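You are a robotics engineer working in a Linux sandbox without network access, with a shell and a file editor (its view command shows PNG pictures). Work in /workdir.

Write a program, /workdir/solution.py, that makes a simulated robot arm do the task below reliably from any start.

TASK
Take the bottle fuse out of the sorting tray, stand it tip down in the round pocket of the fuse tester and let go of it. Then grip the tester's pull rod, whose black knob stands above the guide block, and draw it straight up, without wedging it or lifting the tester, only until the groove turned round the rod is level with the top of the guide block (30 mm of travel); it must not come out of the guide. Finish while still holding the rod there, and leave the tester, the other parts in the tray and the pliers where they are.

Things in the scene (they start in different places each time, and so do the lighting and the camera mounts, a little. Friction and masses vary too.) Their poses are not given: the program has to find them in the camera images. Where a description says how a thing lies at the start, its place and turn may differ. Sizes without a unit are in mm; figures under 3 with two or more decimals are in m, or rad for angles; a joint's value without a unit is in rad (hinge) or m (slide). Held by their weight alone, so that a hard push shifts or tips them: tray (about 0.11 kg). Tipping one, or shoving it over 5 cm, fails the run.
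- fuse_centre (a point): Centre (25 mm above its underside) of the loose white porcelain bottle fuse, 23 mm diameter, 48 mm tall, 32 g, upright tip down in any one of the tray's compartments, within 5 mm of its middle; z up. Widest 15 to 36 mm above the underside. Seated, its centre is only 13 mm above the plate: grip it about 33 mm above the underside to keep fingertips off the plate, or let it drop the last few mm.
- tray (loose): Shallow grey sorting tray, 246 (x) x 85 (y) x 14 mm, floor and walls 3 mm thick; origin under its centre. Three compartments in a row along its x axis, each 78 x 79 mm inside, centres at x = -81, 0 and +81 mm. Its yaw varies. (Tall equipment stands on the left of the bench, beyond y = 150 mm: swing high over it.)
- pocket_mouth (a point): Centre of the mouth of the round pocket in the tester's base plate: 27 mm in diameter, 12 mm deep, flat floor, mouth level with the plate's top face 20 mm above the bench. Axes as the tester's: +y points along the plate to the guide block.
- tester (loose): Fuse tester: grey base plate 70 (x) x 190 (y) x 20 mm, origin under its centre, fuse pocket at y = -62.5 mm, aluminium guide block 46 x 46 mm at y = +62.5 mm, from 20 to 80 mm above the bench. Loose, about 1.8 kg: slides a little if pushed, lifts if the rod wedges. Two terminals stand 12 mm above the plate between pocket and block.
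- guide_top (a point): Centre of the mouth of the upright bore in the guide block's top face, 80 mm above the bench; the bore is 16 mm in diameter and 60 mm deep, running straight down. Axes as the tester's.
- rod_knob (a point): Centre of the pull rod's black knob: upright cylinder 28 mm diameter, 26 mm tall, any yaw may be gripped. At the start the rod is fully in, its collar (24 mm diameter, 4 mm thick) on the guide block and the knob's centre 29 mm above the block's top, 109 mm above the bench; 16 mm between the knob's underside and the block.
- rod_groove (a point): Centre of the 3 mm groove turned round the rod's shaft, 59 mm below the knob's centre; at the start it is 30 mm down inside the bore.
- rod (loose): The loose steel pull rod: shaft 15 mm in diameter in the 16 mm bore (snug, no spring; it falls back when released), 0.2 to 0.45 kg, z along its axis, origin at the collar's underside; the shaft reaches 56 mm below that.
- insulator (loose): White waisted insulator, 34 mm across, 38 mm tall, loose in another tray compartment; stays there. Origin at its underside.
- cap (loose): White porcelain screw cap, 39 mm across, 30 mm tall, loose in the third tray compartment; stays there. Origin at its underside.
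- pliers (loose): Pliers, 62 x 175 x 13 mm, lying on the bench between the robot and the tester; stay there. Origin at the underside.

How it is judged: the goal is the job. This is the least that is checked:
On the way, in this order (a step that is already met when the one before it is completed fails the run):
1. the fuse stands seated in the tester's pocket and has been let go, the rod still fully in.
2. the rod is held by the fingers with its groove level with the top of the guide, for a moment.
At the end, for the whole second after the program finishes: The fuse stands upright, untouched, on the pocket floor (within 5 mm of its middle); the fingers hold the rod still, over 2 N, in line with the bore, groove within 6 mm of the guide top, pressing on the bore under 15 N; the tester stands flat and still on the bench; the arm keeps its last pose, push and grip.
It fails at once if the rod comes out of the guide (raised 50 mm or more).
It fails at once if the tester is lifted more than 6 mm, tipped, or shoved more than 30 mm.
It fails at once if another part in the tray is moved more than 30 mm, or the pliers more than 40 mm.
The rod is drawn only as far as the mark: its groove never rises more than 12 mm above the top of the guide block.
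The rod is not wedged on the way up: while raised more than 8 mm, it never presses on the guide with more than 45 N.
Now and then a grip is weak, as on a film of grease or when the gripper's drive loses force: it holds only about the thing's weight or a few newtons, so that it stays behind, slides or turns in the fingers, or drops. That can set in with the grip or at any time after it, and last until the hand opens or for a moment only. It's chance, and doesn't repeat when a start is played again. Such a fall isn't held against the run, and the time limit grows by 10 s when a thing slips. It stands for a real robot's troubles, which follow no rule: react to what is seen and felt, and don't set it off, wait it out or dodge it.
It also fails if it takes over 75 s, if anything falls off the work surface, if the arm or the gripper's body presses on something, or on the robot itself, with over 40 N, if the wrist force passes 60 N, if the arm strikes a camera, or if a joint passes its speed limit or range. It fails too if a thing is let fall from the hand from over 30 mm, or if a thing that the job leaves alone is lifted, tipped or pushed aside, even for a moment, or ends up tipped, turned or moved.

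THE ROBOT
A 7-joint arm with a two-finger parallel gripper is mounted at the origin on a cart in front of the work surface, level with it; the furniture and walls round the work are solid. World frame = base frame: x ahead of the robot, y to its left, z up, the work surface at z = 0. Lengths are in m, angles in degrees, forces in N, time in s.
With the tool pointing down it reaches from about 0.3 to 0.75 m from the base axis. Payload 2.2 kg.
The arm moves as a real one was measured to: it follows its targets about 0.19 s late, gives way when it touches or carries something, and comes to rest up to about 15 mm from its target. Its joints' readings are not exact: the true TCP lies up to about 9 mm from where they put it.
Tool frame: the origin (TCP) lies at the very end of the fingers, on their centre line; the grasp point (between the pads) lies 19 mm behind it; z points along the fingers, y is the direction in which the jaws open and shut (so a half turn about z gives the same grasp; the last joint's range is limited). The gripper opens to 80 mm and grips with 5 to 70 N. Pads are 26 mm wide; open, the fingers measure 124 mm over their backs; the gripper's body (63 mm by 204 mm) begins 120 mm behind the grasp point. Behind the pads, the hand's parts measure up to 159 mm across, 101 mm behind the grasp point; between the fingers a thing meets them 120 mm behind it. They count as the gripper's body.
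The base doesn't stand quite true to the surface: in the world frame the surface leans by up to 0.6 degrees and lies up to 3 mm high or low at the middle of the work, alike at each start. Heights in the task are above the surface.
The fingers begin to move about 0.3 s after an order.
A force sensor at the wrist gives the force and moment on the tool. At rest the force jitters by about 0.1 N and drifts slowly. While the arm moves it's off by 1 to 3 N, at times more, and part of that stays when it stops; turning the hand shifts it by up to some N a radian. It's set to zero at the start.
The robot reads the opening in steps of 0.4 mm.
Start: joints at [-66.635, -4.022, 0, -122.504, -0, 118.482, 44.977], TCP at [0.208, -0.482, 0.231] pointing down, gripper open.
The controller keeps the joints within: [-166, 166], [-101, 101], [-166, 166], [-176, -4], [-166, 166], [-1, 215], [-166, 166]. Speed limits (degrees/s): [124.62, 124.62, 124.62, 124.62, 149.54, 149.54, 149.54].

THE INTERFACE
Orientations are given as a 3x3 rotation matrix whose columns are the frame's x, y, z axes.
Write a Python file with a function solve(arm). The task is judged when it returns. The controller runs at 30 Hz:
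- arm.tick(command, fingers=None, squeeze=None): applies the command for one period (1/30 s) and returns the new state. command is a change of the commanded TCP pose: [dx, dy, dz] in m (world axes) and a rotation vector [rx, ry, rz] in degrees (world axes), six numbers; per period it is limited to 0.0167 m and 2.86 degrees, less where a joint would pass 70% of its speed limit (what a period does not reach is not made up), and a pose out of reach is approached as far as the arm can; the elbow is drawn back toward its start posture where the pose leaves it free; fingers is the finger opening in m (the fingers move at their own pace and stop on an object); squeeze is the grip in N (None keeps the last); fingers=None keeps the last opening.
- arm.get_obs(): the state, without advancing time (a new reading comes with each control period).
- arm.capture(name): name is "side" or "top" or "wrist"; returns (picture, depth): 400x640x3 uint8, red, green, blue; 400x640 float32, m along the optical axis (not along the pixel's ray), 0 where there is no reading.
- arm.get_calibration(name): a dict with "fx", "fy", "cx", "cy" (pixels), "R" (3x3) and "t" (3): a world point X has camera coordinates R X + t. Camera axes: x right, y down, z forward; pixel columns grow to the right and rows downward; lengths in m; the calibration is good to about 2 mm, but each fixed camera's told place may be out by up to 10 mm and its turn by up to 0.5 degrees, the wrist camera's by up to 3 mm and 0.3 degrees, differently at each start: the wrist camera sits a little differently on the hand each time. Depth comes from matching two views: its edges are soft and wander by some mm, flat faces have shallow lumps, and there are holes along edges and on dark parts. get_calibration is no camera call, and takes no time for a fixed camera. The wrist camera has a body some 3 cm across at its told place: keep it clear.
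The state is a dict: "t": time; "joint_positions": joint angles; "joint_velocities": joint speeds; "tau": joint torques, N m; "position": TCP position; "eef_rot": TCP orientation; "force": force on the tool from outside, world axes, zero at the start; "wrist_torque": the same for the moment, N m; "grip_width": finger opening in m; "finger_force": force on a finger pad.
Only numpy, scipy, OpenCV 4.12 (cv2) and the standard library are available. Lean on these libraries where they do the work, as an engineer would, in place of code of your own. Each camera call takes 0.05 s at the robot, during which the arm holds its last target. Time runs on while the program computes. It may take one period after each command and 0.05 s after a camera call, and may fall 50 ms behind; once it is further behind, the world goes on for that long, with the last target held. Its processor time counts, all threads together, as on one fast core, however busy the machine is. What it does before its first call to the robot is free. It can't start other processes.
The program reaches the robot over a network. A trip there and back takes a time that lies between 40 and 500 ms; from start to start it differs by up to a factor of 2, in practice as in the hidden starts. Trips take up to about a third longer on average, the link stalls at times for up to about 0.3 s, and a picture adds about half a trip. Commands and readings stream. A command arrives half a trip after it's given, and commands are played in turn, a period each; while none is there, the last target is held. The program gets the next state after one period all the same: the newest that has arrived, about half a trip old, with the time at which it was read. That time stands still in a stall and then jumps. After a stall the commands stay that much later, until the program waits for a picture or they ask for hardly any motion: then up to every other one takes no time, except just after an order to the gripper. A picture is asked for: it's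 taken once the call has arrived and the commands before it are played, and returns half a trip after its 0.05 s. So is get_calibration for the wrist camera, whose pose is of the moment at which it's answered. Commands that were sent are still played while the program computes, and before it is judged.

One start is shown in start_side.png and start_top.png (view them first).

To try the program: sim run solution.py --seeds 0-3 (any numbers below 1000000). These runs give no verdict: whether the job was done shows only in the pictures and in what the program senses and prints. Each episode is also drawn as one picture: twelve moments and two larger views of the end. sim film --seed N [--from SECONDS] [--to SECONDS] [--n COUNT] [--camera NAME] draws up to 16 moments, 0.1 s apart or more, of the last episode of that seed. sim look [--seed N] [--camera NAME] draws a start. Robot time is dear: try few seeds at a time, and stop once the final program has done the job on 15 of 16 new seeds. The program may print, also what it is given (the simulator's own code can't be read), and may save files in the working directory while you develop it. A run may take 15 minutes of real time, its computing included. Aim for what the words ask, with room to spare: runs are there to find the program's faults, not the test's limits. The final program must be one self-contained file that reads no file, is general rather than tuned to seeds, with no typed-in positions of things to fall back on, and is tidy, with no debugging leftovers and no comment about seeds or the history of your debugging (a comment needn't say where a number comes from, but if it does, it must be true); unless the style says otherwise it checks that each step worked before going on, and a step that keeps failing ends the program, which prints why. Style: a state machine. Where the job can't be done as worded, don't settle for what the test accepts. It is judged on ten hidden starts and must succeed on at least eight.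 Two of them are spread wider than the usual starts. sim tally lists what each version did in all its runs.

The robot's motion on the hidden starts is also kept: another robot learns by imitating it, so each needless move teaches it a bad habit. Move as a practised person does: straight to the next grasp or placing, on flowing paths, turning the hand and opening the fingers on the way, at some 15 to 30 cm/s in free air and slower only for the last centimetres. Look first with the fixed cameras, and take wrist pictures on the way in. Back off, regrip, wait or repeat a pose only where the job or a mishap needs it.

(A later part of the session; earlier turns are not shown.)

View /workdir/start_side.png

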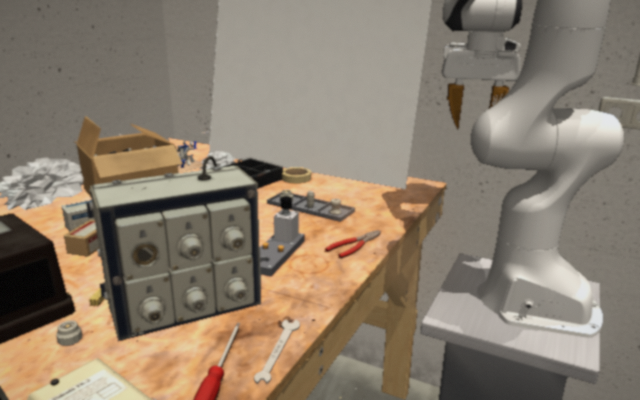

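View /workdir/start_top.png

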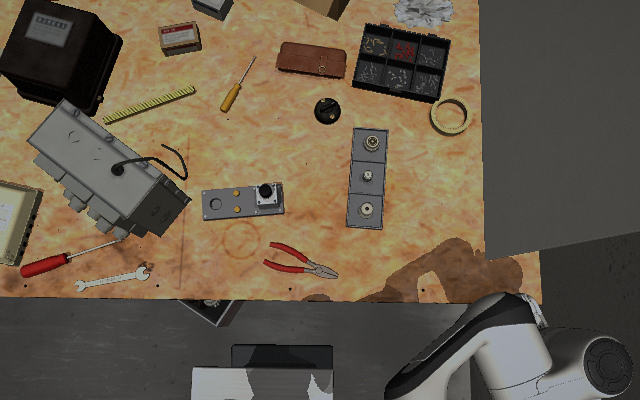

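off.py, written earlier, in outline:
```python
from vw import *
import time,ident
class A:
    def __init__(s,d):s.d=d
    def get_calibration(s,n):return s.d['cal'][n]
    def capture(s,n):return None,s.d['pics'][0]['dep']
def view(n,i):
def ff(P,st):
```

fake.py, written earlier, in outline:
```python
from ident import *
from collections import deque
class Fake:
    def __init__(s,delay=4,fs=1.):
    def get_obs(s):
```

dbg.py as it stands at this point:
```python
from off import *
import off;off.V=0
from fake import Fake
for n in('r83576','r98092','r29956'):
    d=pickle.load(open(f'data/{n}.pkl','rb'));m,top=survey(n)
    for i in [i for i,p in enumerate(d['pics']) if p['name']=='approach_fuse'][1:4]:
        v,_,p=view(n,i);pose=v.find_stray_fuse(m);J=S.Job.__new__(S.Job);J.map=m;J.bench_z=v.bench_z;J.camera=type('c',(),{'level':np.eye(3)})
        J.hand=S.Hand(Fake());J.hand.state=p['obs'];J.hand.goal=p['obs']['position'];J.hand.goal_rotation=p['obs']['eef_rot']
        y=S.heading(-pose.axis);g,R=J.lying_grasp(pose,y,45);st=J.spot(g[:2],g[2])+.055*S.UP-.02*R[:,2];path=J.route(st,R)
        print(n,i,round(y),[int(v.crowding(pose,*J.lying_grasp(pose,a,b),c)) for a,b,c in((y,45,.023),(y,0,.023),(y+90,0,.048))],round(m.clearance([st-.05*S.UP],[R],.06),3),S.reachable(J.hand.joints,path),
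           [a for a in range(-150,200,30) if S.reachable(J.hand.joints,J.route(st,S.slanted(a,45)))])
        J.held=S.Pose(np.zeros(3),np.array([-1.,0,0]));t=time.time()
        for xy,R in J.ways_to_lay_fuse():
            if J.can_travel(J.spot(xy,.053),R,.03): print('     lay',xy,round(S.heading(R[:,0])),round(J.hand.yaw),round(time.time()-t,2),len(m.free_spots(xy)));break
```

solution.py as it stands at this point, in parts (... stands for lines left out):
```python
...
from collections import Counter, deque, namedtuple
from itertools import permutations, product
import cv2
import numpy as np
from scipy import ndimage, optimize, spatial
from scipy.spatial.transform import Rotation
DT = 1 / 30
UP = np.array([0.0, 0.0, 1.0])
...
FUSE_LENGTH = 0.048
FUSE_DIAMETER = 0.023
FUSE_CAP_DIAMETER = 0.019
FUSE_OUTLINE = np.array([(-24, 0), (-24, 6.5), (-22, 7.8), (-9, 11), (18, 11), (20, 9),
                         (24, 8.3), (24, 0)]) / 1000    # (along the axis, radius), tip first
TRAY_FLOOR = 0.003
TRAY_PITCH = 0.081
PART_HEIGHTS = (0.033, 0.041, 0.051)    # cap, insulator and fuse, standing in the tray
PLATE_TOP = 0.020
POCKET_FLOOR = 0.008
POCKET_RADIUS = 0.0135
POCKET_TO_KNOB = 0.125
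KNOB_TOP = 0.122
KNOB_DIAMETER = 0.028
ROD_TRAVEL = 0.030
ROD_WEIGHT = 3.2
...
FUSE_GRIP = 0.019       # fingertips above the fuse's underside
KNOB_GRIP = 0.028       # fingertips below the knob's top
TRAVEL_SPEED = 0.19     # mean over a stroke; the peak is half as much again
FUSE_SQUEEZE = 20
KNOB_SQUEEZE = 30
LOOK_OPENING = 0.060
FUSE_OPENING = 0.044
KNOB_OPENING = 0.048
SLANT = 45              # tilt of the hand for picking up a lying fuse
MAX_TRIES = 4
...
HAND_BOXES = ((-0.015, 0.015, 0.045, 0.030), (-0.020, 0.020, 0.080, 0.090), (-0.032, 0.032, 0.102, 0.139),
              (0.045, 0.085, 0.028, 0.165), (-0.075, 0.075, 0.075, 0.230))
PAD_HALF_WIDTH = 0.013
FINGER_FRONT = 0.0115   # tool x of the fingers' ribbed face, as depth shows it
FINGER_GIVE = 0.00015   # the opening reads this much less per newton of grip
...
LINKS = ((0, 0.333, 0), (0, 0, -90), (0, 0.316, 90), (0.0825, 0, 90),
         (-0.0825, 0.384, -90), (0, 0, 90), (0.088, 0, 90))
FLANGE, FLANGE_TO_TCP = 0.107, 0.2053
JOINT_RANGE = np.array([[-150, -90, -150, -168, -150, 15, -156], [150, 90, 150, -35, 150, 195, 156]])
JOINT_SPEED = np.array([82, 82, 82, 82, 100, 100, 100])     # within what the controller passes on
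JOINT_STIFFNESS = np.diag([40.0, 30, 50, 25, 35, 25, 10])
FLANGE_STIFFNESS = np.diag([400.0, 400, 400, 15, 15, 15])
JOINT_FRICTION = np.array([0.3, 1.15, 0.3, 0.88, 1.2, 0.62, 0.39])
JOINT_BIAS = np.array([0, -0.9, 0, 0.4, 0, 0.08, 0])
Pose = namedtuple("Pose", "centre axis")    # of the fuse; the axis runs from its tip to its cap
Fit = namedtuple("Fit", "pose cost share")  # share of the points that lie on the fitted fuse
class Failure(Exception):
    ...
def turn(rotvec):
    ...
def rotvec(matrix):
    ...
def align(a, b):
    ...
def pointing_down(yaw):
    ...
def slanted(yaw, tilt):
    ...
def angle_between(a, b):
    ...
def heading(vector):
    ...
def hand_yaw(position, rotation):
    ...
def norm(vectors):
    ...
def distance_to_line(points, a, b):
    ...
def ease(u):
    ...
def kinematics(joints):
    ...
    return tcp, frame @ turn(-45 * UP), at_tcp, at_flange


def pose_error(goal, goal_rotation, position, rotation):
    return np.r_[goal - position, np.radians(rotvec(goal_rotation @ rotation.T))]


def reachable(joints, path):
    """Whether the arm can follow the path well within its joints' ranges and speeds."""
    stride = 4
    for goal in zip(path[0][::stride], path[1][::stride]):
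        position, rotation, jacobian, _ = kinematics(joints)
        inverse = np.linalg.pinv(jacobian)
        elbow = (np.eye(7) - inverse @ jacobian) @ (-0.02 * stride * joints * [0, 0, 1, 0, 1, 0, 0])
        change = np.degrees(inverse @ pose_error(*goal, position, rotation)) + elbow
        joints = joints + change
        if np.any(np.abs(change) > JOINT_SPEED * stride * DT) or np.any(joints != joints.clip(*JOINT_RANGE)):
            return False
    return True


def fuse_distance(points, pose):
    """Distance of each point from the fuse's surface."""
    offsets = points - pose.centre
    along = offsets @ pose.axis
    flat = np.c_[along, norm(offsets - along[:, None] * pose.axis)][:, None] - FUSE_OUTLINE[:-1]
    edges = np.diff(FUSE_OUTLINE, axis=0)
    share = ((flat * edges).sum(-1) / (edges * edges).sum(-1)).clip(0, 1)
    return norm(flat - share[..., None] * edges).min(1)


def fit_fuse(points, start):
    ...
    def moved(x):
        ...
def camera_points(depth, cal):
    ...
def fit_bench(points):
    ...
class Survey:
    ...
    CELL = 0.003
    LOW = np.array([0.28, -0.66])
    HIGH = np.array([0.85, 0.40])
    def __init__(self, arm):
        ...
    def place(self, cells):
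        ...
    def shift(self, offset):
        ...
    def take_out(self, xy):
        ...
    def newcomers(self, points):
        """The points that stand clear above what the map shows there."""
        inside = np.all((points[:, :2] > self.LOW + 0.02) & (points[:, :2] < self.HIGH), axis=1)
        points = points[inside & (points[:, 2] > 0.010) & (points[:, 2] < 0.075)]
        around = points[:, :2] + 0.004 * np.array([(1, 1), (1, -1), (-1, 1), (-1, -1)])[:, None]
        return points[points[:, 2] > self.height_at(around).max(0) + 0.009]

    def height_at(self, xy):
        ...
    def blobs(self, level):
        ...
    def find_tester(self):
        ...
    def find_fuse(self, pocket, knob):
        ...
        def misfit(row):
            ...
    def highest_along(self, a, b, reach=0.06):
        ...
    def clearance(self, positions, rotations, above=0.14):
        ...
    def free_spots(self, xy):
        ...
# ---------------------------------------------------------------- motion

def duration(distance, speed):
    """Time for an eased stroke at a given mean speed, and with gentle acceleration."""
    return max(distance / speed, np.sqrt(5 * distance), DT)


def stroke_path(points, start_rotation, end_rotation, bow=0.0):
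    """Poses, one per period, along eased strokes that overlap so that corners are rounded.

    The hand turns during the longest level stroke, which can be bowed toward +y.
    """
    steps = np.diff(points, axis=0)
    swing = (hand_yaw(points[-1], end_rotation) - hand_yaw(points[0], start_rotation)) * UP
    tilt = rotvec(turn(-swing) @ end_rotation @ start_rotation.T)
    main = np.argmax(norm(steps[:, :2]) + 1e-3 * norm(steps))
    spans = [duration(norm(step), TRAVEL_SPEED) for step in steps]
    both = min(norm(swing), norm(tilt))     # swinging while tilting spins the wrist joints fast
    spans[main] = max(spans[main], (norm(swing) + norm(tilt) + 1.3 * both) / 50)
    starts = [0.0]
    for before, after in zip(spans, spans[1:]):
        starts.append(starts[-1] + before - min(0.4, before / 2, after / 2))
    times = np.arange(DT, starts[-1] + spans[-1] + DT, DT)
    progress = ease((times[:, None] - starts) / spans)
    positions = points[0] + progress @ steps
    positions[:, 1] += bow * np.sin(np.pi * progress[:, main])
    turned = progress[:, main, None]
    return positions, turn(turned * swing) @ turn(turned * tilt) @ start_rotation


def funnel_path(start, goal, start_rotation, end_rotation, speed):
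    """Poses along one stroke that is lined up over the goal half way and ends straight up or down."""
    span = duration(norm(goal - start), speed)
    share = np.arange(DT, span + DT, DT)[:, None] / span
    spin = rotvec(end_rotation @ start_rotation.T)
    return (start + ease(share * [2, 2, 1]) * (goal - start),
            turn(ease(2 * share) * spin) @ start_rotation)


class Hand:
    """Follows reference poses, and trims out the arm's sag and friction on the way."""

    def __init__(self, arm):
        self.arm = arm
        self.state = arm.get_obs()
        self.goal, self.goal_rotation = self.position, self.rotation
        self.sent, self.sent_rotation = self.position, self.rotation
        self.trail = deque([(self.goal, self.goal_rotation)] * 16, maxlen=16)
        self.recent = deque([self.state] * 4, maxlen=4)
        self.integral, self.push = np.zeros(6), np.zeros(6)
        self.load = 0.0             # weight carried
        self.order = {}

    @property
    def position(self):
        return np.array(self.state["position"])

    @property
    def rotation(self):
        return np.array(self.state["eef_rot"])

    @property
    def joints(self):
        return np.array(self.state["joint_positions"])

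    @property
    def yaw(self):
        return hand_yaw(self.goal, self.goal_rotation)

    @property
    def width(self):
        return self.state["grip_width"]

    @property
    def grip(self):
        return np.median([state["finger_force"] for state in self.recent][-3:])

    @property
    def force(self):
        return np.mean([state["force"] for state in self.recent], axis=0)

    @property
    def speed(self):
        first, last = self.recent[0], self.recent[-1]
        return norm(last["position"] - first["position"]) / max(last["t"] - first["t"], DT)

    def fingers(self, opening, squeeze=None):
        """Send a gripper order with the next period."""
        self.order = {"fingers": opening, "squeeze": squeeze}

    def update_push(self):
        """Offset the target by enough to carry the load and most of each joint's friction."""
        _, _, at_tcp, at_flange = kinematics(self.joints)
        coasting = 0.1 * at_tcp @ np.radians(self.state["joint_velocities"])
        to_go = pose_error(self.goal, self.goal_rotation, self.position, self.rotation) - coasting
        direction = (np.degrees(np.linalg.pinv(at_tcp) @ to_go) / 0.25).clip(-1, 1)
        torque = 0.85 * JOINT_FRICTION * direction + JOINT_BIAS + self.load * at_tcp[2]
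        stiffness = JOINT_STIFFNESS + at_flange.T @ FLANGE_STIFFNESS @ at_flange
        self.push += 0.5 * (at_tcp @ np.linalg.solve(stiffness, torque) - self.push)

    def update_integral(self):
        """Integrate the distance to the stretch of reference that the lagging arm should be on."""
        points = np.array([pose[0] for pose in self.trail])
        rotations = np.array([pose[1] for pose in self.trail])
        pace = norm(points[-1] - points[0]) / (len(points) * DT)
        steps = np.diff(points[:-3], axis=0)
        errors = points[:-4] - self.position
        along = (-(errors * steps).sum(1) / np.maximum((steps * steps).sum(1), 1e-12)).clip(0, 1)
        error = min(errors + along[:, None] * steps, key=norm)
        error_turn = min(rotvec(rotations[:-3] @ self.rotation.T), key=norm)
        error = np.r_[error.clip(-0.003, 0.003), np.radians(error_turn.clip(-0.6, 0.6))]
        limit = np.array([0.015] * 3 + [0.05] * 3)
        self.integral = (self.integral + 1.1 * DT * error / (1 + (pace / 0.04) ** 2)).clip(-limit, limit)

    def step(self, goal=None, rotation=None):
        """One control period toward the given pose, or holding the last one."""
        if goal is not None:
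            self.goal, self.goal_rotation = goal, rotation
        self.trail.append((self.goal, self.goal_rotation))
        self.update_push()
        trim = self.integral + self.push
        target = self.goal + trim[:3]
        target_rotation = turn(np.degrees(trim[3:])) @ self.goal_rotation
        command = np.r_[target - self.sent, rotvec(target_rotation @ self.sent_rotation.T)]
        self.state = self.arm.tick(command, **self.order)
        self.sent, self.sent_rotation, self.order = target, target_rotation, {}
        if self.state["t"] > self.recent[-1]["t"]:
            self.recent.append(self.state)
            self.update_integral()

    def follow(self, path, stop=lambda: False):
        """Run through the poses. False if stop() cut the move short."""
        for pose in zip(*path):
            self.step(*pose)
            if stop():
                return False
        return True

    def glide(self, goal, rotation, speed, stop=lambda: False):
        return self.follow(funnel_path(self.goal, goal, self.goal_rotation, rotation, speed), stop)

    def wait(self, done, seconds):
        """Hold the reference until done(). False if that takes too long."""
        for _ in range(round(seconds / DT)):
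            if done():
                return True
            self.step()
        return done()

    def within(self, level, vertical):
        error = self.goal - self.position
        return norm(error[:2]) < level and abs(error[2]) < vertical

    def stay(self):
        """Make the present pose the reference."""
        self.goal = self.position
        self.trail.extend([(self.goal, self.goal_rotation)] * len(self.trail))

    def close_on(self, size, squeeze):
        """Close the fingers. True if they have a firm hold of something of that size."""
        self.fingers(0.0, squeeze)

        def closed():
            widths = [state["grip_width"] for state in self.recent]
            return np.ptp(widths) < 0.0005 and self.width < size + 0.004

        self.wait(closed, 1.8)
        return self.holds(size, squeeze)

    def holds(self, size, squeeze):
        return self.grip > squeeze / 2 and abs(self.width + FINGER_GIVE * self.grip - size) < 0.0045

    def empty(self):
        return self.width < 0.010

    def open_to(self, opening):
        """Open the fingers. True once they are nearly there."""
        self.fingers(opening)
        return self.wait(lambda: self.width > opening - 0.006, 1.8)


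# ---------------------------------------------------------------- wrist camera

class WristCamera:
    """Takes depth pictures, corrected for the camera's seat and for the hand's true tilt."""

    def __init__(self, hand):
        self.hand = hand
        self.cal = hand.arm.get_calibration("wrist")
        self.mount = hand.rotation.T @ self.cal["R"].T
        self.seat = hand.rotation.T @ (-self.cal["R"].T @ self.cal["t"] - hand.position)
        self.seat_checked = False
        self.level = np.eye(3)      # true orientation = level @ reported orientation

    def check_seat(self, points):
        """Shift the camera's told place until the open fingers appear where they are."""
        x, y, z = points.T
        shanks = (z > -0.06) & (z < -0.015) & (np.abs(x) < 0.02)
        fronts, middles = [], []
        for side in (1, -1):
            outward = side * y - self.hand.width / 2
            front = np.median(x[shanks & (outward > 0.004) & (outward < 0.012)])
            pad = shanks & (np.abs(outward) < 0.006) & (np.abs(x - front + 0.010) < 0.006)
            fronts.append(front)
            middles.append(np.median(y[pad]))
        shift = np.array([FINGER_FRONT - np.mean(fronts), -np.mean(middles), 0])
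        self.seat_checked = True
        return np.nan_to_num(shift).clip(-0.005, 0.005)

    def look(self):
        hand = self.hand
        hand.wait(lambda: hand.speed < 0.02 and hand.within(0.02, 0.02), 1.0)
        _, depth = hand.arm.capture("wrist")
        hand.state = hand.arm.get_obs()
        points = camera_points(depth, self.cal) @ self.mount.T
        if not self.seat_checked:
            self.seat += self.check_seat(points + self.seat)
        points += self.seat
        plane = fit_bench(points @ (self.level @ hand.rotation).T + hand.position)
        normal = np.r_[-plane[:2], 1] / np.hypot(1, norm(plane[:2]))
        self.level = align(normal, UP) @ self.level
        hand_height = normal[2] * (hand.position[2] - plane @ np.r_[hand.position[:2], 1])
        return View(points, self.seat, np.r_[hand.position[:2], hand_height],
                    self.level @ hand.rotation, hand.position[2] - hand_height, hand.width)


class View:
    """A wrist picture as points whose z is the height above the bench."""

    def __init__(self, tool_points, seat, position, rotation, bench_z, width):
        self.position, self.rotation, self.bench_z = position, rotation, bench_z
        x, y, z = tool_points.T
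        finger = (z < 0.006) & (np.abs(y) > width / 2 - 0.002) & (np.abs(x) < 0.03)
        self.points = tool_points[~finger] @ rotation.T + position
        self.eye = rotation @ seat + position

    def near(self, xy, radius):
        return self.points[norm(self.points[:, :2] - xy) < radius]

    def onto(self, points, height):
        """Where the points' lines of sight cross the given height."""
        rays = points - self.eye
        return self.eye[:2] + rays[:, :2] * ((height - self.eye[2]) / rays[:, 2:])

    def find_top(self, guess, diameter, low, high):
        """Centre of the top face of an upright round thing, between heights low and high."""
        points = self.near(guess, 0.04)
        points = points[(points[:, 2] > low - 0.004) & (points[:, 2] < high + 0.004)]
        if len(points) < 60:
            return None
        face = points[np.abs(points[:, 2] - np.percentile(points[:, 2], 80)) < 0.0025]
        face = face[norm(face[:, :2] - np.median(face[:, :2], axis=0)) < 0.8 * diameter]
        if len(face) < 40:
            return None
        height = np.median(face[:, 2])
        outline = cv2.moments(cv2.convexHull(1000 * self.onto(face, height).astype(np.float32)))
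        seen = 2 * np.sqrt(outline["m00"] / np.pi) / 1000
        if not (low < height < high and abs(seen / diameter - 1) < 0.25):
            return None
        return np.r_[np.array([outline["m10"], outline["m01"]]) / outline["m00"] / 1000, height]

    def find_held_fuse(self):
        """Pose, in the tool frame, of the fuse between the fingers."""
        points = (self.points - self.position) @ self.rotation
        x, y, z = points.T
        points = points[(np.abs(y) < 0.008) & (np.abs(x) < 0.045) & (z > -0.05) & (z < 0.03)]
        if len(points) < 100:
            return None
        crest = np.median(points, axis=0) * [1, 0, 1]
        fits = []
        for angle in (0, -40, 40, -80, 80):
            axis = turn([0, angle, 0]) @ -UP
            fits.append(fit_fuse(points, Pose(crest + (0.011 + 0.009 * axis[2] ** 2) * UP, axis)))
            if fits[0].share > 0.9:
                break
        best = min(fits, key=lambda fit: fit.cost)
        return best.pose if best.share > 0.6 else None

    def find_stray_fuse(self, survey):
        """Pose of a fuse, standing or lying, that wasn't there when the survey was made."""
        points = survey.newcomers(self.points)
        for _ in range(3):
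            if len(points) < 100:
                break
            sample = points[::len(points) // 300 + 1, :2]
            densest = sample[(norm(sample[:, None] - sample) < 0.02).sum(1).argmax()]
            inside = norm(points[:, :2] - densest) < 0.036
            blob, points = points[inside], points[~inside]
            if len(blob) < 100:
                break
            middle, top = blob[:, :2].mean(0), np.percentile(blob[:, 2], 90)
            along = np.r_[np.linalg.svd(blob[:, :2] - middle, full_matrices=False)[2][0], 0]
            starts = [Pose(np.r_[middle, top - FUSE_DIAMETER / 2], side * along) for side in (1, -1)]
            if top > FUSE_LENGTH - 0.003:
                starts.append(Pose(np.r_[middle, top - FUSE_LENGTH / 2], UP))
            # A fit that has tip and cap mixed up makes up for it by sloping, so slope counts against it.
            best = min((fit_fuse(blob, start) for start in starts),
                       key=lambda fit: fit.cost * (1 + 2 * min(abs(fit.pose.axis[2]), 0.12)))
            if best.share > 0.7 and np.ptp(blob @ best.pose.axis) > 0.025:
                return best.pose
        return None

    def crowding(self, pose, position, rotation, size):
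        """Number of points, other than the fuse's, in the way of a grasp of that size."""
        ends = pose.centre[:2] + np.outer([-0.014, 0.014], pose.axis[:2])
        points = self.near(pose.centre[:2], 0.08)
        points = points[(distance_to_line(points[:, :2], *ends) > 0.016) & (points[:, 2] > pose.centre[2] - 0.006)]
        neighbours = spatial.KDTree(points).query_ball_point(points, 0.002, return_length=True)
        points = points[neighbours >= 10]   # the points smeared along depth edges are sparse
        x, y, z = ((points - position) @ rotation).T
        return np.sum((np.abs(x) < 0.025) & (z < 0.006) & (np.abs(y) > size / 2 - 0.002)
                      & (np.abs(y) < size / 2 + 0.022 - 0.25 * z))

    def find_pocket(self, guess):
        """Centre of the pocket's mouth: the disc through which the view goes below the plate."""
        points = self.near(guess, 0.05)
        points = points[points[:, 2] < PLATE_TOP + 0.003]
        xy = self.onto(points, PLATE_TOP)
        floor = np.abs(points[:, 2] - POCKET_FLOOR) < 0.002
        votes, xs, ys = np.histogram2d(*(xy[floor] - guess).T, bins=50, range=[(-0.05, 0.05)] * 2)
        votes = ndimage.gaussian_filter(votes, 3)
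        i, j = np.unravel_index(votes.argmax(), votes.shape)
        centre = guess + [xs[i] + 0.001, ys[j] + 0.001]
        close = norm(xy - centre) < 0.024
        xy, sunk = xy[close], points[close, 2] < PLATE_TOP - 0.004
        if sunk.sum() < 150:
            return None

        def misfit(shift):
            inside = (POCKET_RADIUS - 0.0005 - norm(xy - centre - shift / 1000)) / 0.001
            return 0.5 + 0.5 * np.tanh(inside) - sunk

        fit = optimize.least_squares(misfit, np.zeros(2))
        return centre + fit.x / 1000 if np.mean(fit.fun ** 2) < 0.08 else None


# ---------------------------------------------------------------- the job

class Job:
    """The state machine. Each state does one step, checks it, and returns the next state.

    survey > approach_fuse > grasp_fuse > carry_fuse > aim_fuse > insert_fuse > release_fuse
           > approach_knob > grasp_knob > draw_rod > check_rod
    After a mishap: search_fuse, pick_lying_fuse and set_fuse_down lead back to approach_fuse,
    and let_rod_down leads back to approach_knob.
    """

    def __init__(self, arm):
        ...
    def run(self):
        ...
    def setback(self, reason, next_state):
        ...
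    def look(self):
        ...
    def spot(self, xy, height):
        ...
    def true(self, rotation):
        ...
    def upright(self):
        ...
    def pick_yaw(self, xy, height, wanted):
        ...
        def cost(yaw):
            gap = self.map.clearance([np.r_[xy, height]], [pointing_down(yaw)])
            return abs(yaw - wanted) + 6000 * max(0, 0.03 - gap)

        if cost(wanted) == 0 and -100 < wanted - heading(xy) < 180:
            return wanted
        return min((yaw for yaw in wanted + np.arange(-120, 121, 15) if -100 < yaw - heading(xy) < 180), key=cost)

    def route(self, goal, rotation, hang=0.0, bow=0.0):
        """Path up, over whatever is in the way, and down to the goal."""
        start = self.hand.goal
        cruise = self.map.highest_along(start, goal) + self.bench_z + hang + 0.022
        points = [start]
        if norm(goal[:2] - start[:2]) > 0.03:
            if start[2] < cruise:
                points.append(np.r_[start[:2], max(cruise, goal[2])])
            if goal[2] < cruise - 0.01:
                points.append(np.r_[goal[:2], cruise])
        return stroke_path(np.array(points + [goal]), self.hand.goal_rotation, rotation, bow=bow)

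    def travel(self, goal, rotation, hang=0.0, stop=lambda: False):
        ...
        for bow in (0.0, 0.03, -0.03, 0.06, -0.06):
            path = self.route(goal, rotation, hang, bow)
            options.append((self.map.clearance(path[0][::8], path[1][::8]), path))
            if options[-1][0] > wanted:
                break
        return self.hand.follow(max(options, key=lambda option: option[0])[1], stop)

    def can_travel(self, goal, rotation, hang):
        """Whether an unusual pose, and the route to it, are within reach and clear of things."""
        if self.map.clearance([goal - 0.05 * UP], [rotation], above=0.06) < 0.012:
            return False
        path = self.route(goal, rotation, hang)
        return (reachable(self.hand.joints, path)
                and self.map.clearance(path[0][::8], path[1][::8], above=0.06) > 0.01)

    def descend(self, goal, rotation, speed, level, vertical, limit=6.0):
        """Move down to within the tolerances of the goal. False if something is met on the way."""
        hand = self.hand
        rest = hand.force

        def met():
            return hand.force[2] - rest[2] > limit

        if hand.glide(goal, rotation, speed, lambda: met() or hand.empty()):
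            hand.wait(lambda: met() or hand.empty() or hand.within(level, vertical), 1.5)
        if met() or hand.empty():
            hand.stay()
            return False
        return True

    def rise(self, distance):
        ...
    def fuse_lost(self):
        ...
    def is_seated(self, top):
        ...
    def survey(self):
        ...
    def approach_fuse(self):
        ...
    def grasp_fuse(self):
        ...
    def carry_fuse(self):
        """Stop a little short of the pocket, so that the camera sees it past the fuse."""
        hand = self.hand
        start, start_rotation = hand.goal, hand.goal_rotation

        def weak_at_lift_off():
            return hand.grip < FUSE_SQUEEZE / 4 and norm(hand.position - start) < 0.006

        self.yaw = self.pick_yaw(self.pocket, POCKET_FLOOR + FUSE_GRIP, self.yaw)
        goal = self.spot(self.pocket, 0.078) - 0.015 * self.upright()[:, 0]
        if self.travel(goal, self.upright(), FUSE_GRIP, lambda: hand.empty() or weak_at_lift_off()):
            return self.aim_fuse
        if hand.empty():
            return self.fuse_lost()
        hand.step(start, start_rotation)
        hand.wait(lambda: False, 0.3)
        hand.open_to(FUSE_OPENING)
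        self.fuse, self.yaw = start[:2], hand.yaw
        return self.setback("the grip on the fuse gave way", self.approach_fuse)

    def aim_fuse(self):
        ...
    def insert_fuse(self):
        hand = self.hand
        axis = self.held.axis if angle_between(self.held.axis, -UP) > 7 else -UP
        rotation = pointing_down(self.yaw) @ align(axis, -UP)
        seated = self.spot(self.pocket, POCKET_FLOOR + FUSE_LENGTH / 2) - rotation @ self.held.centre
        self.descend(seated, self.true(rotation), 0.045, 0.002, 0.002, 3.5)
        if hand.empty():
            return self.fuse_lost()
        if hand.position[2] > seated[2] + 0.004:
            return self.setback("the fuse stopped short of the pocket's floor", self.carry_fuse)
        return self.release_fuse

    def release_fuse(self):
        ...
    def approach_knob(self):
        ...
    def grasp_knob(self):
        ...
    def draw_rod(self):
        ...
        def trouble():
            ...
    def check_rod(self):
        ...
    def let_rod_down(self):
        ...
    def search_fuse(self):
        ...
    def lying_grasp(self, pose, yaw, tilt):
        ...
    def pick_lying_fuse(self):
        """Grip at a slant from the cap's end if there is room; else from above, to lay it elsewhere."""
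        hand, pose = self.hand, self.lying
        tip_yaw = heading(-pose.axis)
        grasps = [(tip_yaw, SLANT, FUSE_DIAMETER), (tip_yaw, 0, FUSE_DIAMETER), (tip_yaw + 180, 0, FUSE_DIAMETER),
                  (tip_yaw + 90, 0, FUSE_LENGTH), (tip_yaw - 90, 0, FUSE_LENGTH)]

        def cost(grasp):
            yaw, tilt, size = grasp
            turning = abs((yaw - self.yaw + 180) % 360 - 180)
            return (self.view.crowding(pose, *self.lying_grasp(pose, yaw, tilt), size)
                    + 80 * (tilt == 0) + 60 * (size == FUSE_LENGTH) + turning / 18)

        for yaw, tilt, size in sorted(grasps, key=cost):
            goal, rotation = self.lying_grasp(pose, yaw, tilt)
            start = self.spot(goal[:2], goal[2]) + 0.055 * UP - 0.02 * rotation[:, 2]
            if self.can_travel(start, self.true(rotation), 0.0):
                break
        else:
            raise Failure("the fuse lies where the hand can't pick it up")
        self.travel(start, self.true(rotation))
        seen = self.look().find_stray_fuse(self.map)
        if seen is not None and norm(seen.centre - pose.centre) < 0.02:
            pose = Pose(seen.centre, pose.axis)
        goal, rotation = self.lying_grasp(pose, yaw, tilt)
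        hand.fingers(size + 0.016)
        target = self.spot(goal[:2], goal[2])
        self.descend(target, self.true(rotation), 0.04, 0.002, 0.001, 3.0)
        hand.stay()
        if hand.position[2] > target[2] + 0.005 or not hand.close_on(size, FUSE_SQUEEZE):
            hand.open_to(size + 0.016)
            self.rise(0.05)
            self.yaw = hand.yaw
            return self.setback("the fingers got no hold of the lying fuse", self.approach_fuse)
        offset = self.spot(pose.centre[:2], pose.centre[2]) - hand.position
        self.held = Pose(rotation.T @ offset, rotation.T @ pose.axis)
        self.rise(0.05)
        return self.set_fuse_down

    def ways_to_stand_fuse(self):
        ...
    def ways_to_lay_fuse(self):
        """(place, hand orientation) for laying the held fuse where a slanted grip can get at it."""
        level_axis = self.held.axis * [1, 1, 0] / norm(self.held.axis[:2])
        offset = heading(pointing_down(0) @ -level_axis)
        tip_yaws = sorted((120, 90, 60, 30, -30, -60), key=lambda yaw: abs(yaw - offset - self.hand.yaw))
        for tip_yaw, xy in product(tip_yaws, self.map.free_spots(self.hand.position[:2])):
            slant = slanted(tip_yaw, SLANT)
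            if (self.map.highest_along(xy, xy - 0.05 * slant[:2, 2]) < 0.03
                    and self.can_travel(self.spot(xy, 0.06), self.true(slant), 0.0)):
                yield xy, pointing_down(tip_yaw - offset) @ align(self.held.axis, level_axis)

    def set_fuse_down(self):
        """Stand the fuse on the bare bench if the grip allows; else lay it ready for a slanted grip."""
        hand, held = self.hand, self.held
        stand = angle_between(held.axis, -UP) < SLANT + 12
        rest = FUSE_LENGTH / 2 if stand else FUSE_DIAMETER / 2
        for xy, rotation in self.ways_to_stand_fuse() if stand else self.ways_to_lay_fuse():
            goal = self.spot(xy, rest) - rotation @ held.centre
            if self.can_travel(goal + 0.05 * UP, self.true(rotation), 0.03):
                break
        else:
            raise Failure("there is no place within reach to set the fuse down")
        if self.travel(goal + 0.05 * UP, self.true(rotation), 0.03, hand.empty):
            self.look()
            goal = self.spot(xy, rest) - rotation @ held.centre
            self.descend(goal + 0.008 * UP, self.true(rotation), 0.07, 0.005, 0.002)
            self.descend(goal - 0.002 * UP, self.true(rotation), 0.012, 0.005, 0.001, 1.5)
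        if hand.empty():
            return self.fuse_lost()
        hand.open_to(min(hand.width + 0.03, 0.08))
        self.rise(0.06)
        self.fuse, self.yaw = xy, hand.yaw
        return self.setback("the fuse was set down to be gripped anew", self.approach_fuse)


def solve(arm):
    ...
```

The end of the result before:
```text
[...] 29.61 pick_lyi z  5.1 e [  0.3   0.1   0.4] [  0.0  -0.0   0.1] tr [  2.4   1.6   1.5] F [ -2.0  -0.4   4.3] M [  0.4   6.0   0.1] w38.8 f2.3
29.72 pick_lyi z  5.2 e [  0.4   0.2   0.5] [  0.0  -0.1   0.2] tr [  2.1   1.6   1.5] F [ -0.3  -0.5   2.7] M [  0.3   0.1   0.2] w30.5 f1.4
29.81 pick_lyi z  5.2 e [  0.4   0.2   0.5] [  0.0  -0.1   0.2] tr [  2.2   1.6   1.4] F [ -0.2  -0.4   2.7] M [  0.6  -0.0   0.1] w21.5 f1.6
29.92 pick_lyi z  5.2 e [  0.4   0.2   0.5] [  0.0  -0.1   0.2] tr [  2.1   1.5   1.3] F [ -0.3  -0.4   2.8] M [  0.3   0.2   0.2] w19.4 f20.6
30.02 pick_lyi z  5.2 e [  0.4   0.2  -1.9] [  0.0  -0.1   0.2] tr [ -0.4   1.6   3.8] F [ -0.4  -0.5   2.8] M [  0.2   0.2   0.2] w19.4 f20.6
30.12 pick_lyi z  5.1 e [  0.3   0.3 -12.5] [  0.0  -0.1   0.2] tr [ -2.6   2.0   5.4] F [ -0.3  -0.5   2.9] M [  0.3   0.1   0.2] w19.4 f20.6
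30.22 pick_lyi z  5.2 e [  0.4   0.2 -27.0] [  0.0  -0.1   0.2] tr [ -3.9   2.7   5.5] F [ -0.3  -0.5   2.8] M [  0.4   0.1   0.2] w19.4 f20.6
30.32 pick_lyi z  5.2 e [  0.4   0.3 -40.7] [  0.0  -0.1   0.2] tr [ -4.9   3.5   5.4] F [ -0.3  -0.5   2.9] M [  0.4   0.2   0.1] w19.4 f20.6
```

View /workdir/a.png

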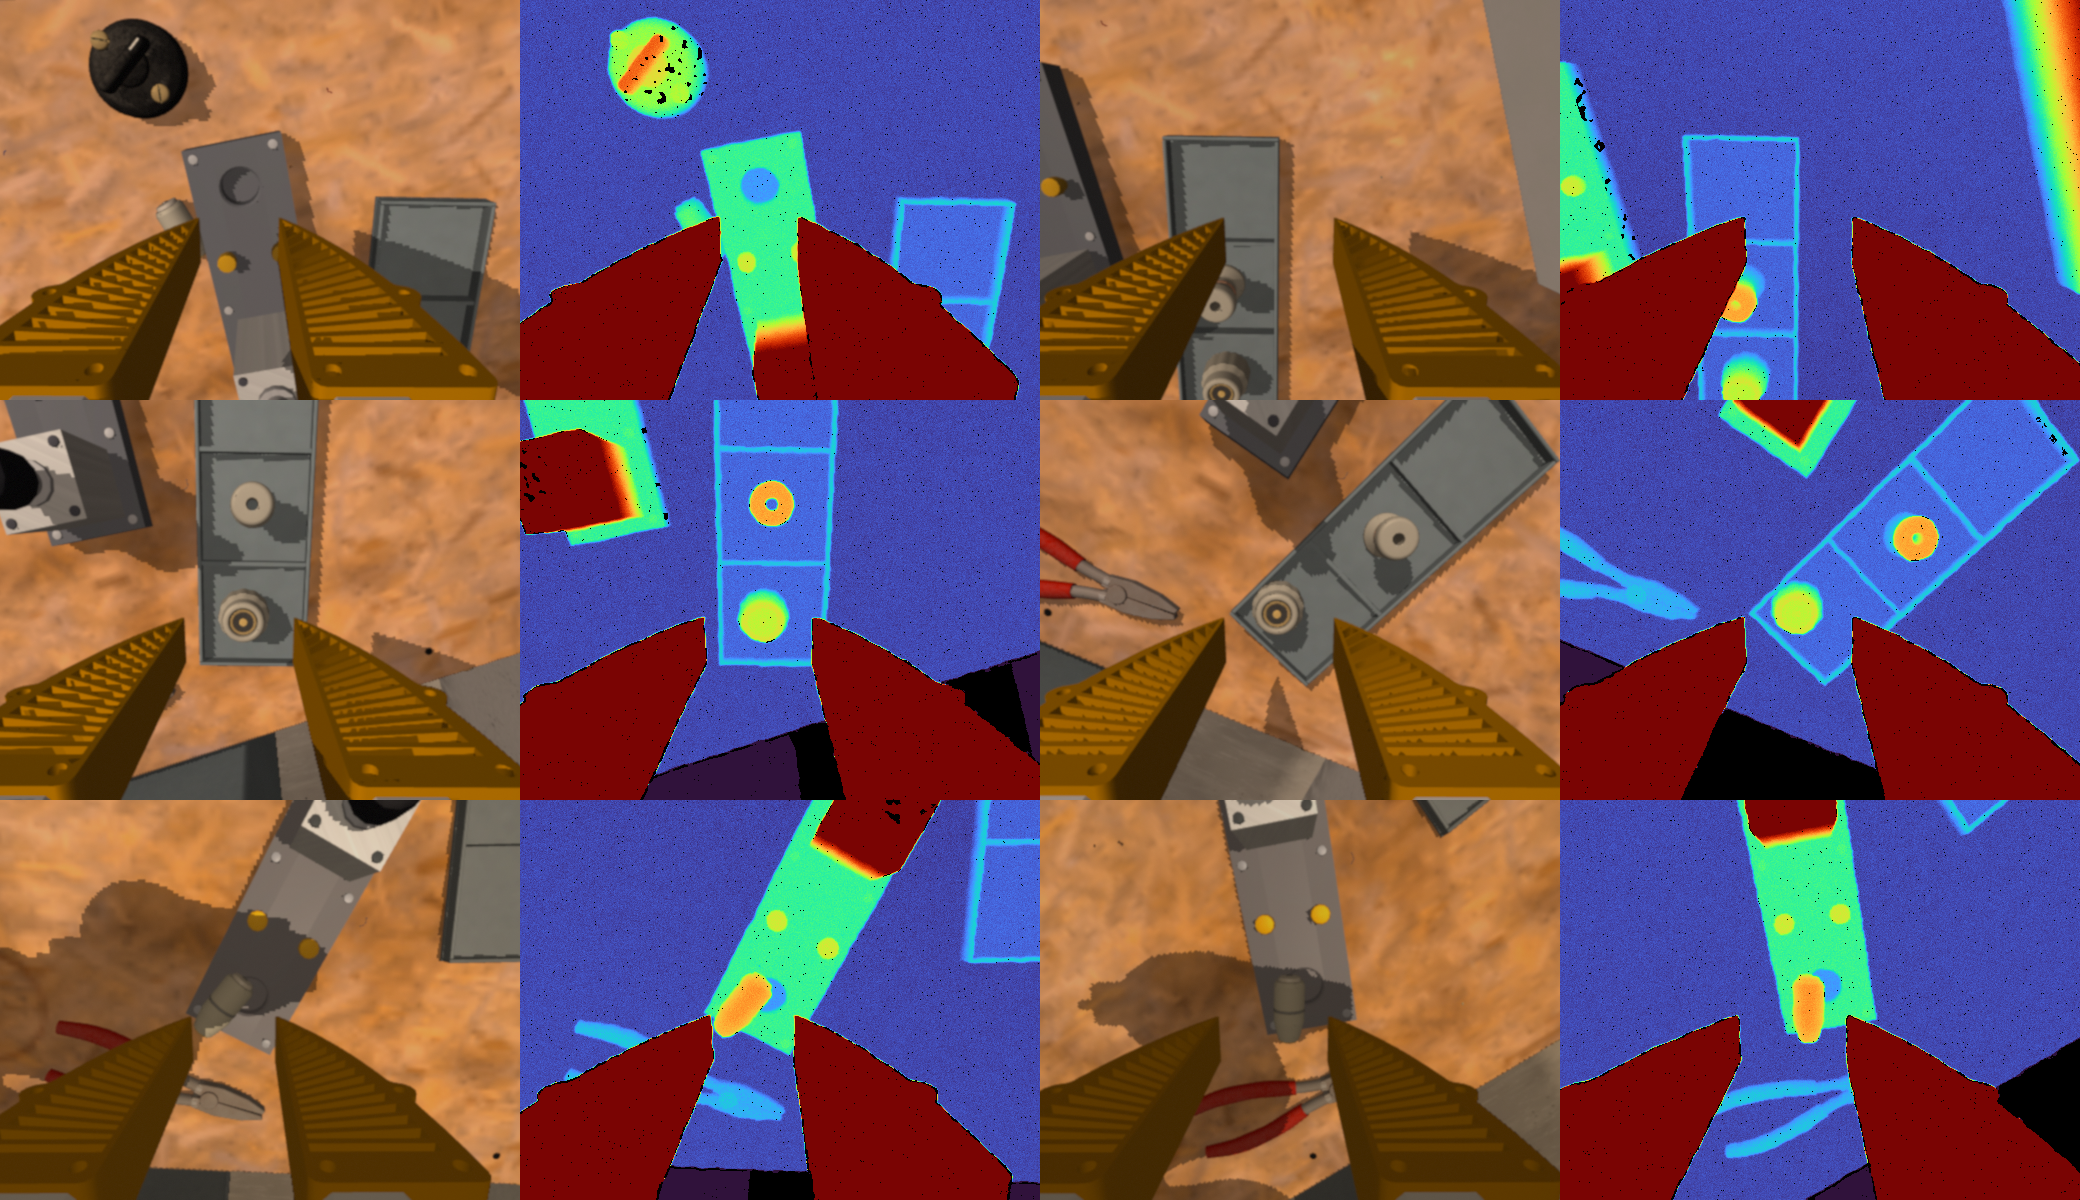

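```bash
cd /workdir; python3 - <<'E'
s=open('solution.py').read()
def rep(a,b):
    global s
    assert s.count(a)==1,(s.count(a),a)
    s=s.replace(a,b)
def between(a,b,new):
    global s
    i=s.index(a);j=s.index(b,i);s=s[:i]+new+s[j:]
rep("hand.speed < 0.02 and hand.within(0.02, 0.02), 1.0)","hand.speed < 0.02 and hand.within(0.006, 0.006), 1.2)")
rep("+ 0.004 * np.array([(1, 1)","+ 0.005 * np.array([(1, 1)")
between("        for _ in range(3):\n            if len(points) < 100","            middle, top =",'''        for _ in range(4):
            sample = points[points[:, 2] > 0.017, :2]
            if len(sample) < 80:
                break
            sample = sample[::len(sample) // 300 + 1]
            densest = sample[(norm(sample[:, None] - sample) < 0.02).sum(1).argmax()]
            inside = norm(points[:, :2] - densest) < 0.036
            blob, points = points[inside], points[~inside]
            if len(blob) < 100:
                continue
''')
rep('''            if best.share > 0.7 and np.ptp(blob @ best.pose.axis) > 0.025:
                return best.pose
        return None
''','''            if best.share > 0.8 and self.shows_whole_fuse(best.pose):
                return best.pose
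        return None

    def shows_whole_fuse(self, pose):
        """Whether what is seen over the pose's axis is the fuse's surface, from end to end."""
        ends = pose.centre + np.outer([-0.02, 0.02], pose.axis)
        points = self.near(pose.centre[:2], 0.04)
        on_it = fuse_distance(points, pose) < 0.002
        over_it = distance_to_line(points[:, :2], *ends[:, :2]) < 0.006
        length = 0.036 if pose.axis[2] < 0.5 else 0.02
        return (pose.centre[2] > 0.008 and over_it.sum() > 50 and on_it[over_it].mean() > 0.8
                and np.ptp(points[on_it] @ pose.axis) > length)
''')
rep("def stroke_path(points, start_rotation, end_rotation, bow=0.0):","def stroke_path(points, start_rotation, end_rotation, bow=0.0, slowness=1.0):")
between("    both = min(","    starts = [0.0]","    spans[main] = slowness * max(spans[main], (norm(swing) + norm(tilt)) / 50)\n")
rep("def route(self, goal, rotation, hang=0.0, bow=0.0):","def route(self, goal, rotation, hang=0.0, bow=0.0, slowness=1.0):")
rep("rotation, bow=bow)","rotation, bow, slowness)")
between("    def can_travel(","    def descend(",'''    def checked_route(self, goal, rotation, hang=0.0):
        """Path to 5 cm above an unusual pose, or None if either is out of reach or not clear."""
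        if self.map.clearance([goal], [rotation], above=0.06) < 0.012:
            return None
        for slowness in (1.0, 1.4, 2.0):
            path = self.route(goal + 0.05 * UP, rotation, hang, slowness=slowness)
            strain = joint_strain(self.hand.joints, path)
            if strain < 1:
                return path if self.map.clearance(path[0][::8], path[1][::8], above=0.06) > 0.01 else None
            if strain * slowness > 2.2:
                break
        return None

    def touch_down(self, goal, rotation, beyond, force):
        """Down to near the goal, then creep until contact is felt, or to beyond below it."""
        if self.descend(goal + 0.009 * UP, rotation, 0.07, 0.003, 0.003, 3.5):
            self.descend(goal - beyond * UP, rotation, 0.012, 0.003, 0.001, force)

''')
between("def reachable(","def fuse_distance(",'''def joint_strain(joints, path):
    """Highest share of a joint's allowed speed along the path; infinite if a range is passed."""
    stride, strain = 4, 0.0
    for goal in zip(path[0][::stride], path[1][::stride]):
        position, rotation, jacobian, _ = kinematics(joints)
        inverse = np.linalg.pinv(jacobian)
        elbow = (np.eye(7) - inverse @ jacobian) @ (-0.02 * stride * joints * [0, 0, 1, 0, 1, 0, 0])
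        change = np.degrees(inverse @ pose_error(*goal, position, rotation)) + elbow
        joints = joints + change
        if np.any(joints != joints.clip(*JOINT_RANGE)):
            return np.inf
        strain = max(strain, np.max(np.abs(change) / (JOINT_SPEED * stride * DT)))
    return strain


''')
between("            start = self.spot(goal[:2], goal[2]) + 0.055","        seen = self.look()",'''            path = self.checked_route(self.spot(goal[:2], goal[2] + 0.008), self.true(rotation))
            if path:
                break
        else:
            raise Failure("the fuse lies where the hand can't pick it up")
        hand.follow(path)
''')
between("        self.descend(target, self.true(rotation), 0.04","        self.rise(0.05)\n        return self.set_fuse_down",'''        self.touch_down(target, self.true(rotation), 0.004, 1.5)
        hand.stay()
        if hand.position[2] > target[2] + 0.007 or not hand.close_on(size, FUSE_SQUEEZE):
            hand.open_to(size + 0.016)
            self.rise(0.05)
            self.yaw = hand.yaw
            return self.setback("the fingers got no hold of the lying fuse", self.approach_fuse)
        offset = pose.centre - np.r_[hand.position[:2], goal[2]]
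        self.held = Pose(rotation.T @ offset, rotation.T @ pose.axis)
''')
rep("and self.can_travel(self.spot(xy, 0.06), self.true(slant), 0.0)):","and self.checked_route(self.spot(xy, 0.01), self.true(slant))):")
rep("            if self.can_travel(goal + 0.05 * UP, self.true(rotation), 0.03):\n","            path = self.checked_route(goal, self.true(rotation), 0.03)\n            if path:\n")
between("        if self.travel(goal + 0.05 * UP","        if hand.empty():\n            return self.fuse_lost()\n        hand.open_to(min",'''        if hand.follow(path, hand.empty):
            self.look()
            self.touch_down(self.spot(xy, rest) - rotation @ held.centre, self.true(rotation), 0.005, 1.2)
''')
open('solution.py','w').write(s)
E
cat > dbg.py <<'E'
from off import *
import off;off.V=0;S.fit_fuse=off._f
from fake import Fake
for n in('r83576','r98092','r29956','r81380','r28332','r18952','r83184','r20048'):
    d=pickle.load(open(f'data/{n}.pkl','rb'));m,top=survey(n);print(n)
    for i in range(1,len(d['pics'])):
        v,_,p=view(n,i);pose=v.find_stray_fuse(m);print('  ',i,p['name'],pose and (pose[0]*1000,pose[1]),end=' ')
        J=S.Job.__new__(S.Job);J.map=m;J.bench_z=v.bench_z;J.camera=type('c',(),{'level':np.eye(3)})
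        J.hand=S.Hand(Fake());J.hand.state=p['obs'];J.hand.goal=p['obs']['position'];J.hand.goal_rotation=p['obs']['eef_rot']
        if pose and p['name']=='approach_fuse' and pose.axis[2]<.5:
            g,R=J.lying_grasp(pose,S.heading(-pose.axis),45);r=J.checked_route(J.spot(g[:2],g[2]+.008),R);print('slant',round(S.heading(-pose.axis)),r and len(r[0])/30,end='')
        if p['rotation'][2,2]>-.8:
            J.held=S.Pose(np.zeros(3),np.array([-.707,0,-.707]));t=time.time()
            for xy,R in J.ways_to_stand_fuse():
                r=J.checked_route(J.spot(xy,.024),R,.03)
                if r: print('stand',xy,round(S.heading(R[:,0])),round(J.hand.yaw),len(r[0])/30,round(time.time()-t,2),end='');break
        print()
E
OMP_NUM_THREADS=1 python3 dbg.py
```

```text
r83576
   1 approach_fuse (array([ 539.65, -329.41,   26.66]), array([-0.02,  0.04,  1.  ])) 
   2 aim_fuse (array([ 461.95, -127.13,   31.06]), array([ 0.8 , -0.6 ,  0.01])) 
   3 search_fuse (array([ 461.77, -127.57,   30.96]), array([ 0.8, -0.6, -0. ])) 
   4 approach_fuse None 
   5 pick_lying_fuse (array([ 461.49, -127.3 ,   30.95]), array([ 0.8 , -0.6 ,  0.02])) 
   6 set_fuse_down (array([553.74,  -4.93,  59.15]), array([ 0.51, -0.86, -0.  ])) 
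   7 approach_fuse (array([553.62,  -5.39,  10.97]), array([ 0.51, -0.86,  0.01])) slant 121 9.0
   8 pick_lying_fuse (array([554.22,  -5.21,  10.99]), array([ 0.5 , -0.87,  0.02])) 
   9 approach_fuse (array([552.95,  -4.94,  10.87]), array([ 0.51, -0.86,  0.01])) slant 121 9.0
   10 pick_lying_fuse (array([553.64,  -4.85,  10.92]), array([ 0.49, -0.87,  0.01])) 
r98092
   1 approach_fuse (array([ 565.97, -295.79,   26.5 ]), array([-0.01, -0.  ,  1.  ])) 
   2 aim_fuse (array([ 672.57, -127.67,   23.1 ]), array([ 0.54,  0.26, -0.8 ])) 
   3 search_fuse None 
   4 approach_fuse None 
   5 approach_fuse None 
   6 pick_lying_fuse None 
   7 approach_fuse None 
   8 pick_lying_fuse (array([ 644.46, -129.5 ,   10.59]), array([0.98, 0.19, 0.04])) 
   9 approach_fuse (array([ 646.52, -128.92,   10.79]), array([0.99, 0.16, 0.01])) slant -171 None
   10 pick_lying_fuse (array([ 647.75, -127.78,   10.74]), array([0.99, 0.14, 0.02])) 
   11 approach_fuse (array([ 647.64, -127.88,   10.77]), array([0.99, 0.16, 0.02])) slant -171 None
   12 pick_lying_fuse (array([ 647.42, -127.74,   10.87]), array([0.99, 0.17, 0.02])) 
r29956
   1 approach_fuse (array([ 403.38, -247.68,   26.63]), array([ 0.02, -0.02,  1.  ])) 
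   2 search_fuse (array([ 478.77, -127.13,   10.51]), array([0.35, 0.94, 0.03])) 
   3 approach_fuse (array([ 479.69, -127.9 ,   10.47]), array([0.36, 0.93, 0.02])) slant -111 None
   4 pick_lying_fuse (array([ 479.24, -128.51,   10.42]), array([0.32, 0.95, 0.03])) 
   5 set_fuse_down (array([ 491.59, -131.14,   61.38]), array([-0.48, -0.88,  0.02])) 
   6 approach_fuse (array([ 491.39, -131.24,   10.38]), array([-0.52, -0.85,  0.04])) slant 59 None
   7 pick_lying_fuse (array([ 491.2 , -130.96,   10.47]), array([-0.58, -0.81,  0.05])) 
r81380
   1 approach_fuse (array([ 537.97, -271.31,   26.48]), array([0.03, 0.02, 1.  ])) 
   2 carry_fuse (array([ 541.63, -115.95,   30.47]), array([0.04, 1.  , 0.03])) 
   3 carry_fuse (array([ 542.09, -116.7 ,   30.4 ]), array([0.05, 1.  , 0.03])) 
r28332
   1 approach_fuse (array([ 542.91, -229.75,   26.57]), array([-0.01,  0.02,  1.  ])) 
   2 carry_fuse (array([635.95, -44.93,  10.86]), array([-1.  ,  0.01,  0.01])) 
   3 carry_fuse (array([636.58, -45.12,  10.77]), array([-1.  ,  0.02,  0.02])) 
r18952
   1 approach_fuse (array([ 602.27, -297.52,   26.4 ]), array([-0.01, -0.03,  1.  ])) 
   2 carry_fuse None 
   3 carry_fuse (array([ 715.92, -108.98,   11.02]), array([-0.93, -0.37, -0.  ])) 
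r83184
   1 approach_fuse (array([ 568.45, -399.59,   26.74]), array([-0.04,  0.02,  1.  ])) 
   2 carry_fuse (array([506.95, -63.11,  10.89]), array([-0.41,  0.91,  0.02])) 
   3 carry_fuse (array([507.63, -63.51,  10.79]), array([-0.42,  0.91,  0.03])) 
r20048
   1 approach_fuse (array([ 485.05, -401.5 ,   26.43]), array([ 0., -0.,  1.])) 
   2 search_fuse None 
   3 approach_fuse (array([ 484.42, -401.1 ,   26.31]), array([-0.02,  0.03,  1.  ])) 
   4 aim_fuse None 
   5 release_fuse (array([ 480.21, -137.65,   31.68]), array([-0.04,  0.03,  1.  ])) 
   6 approach_knob None 
   7 check_rod None
```

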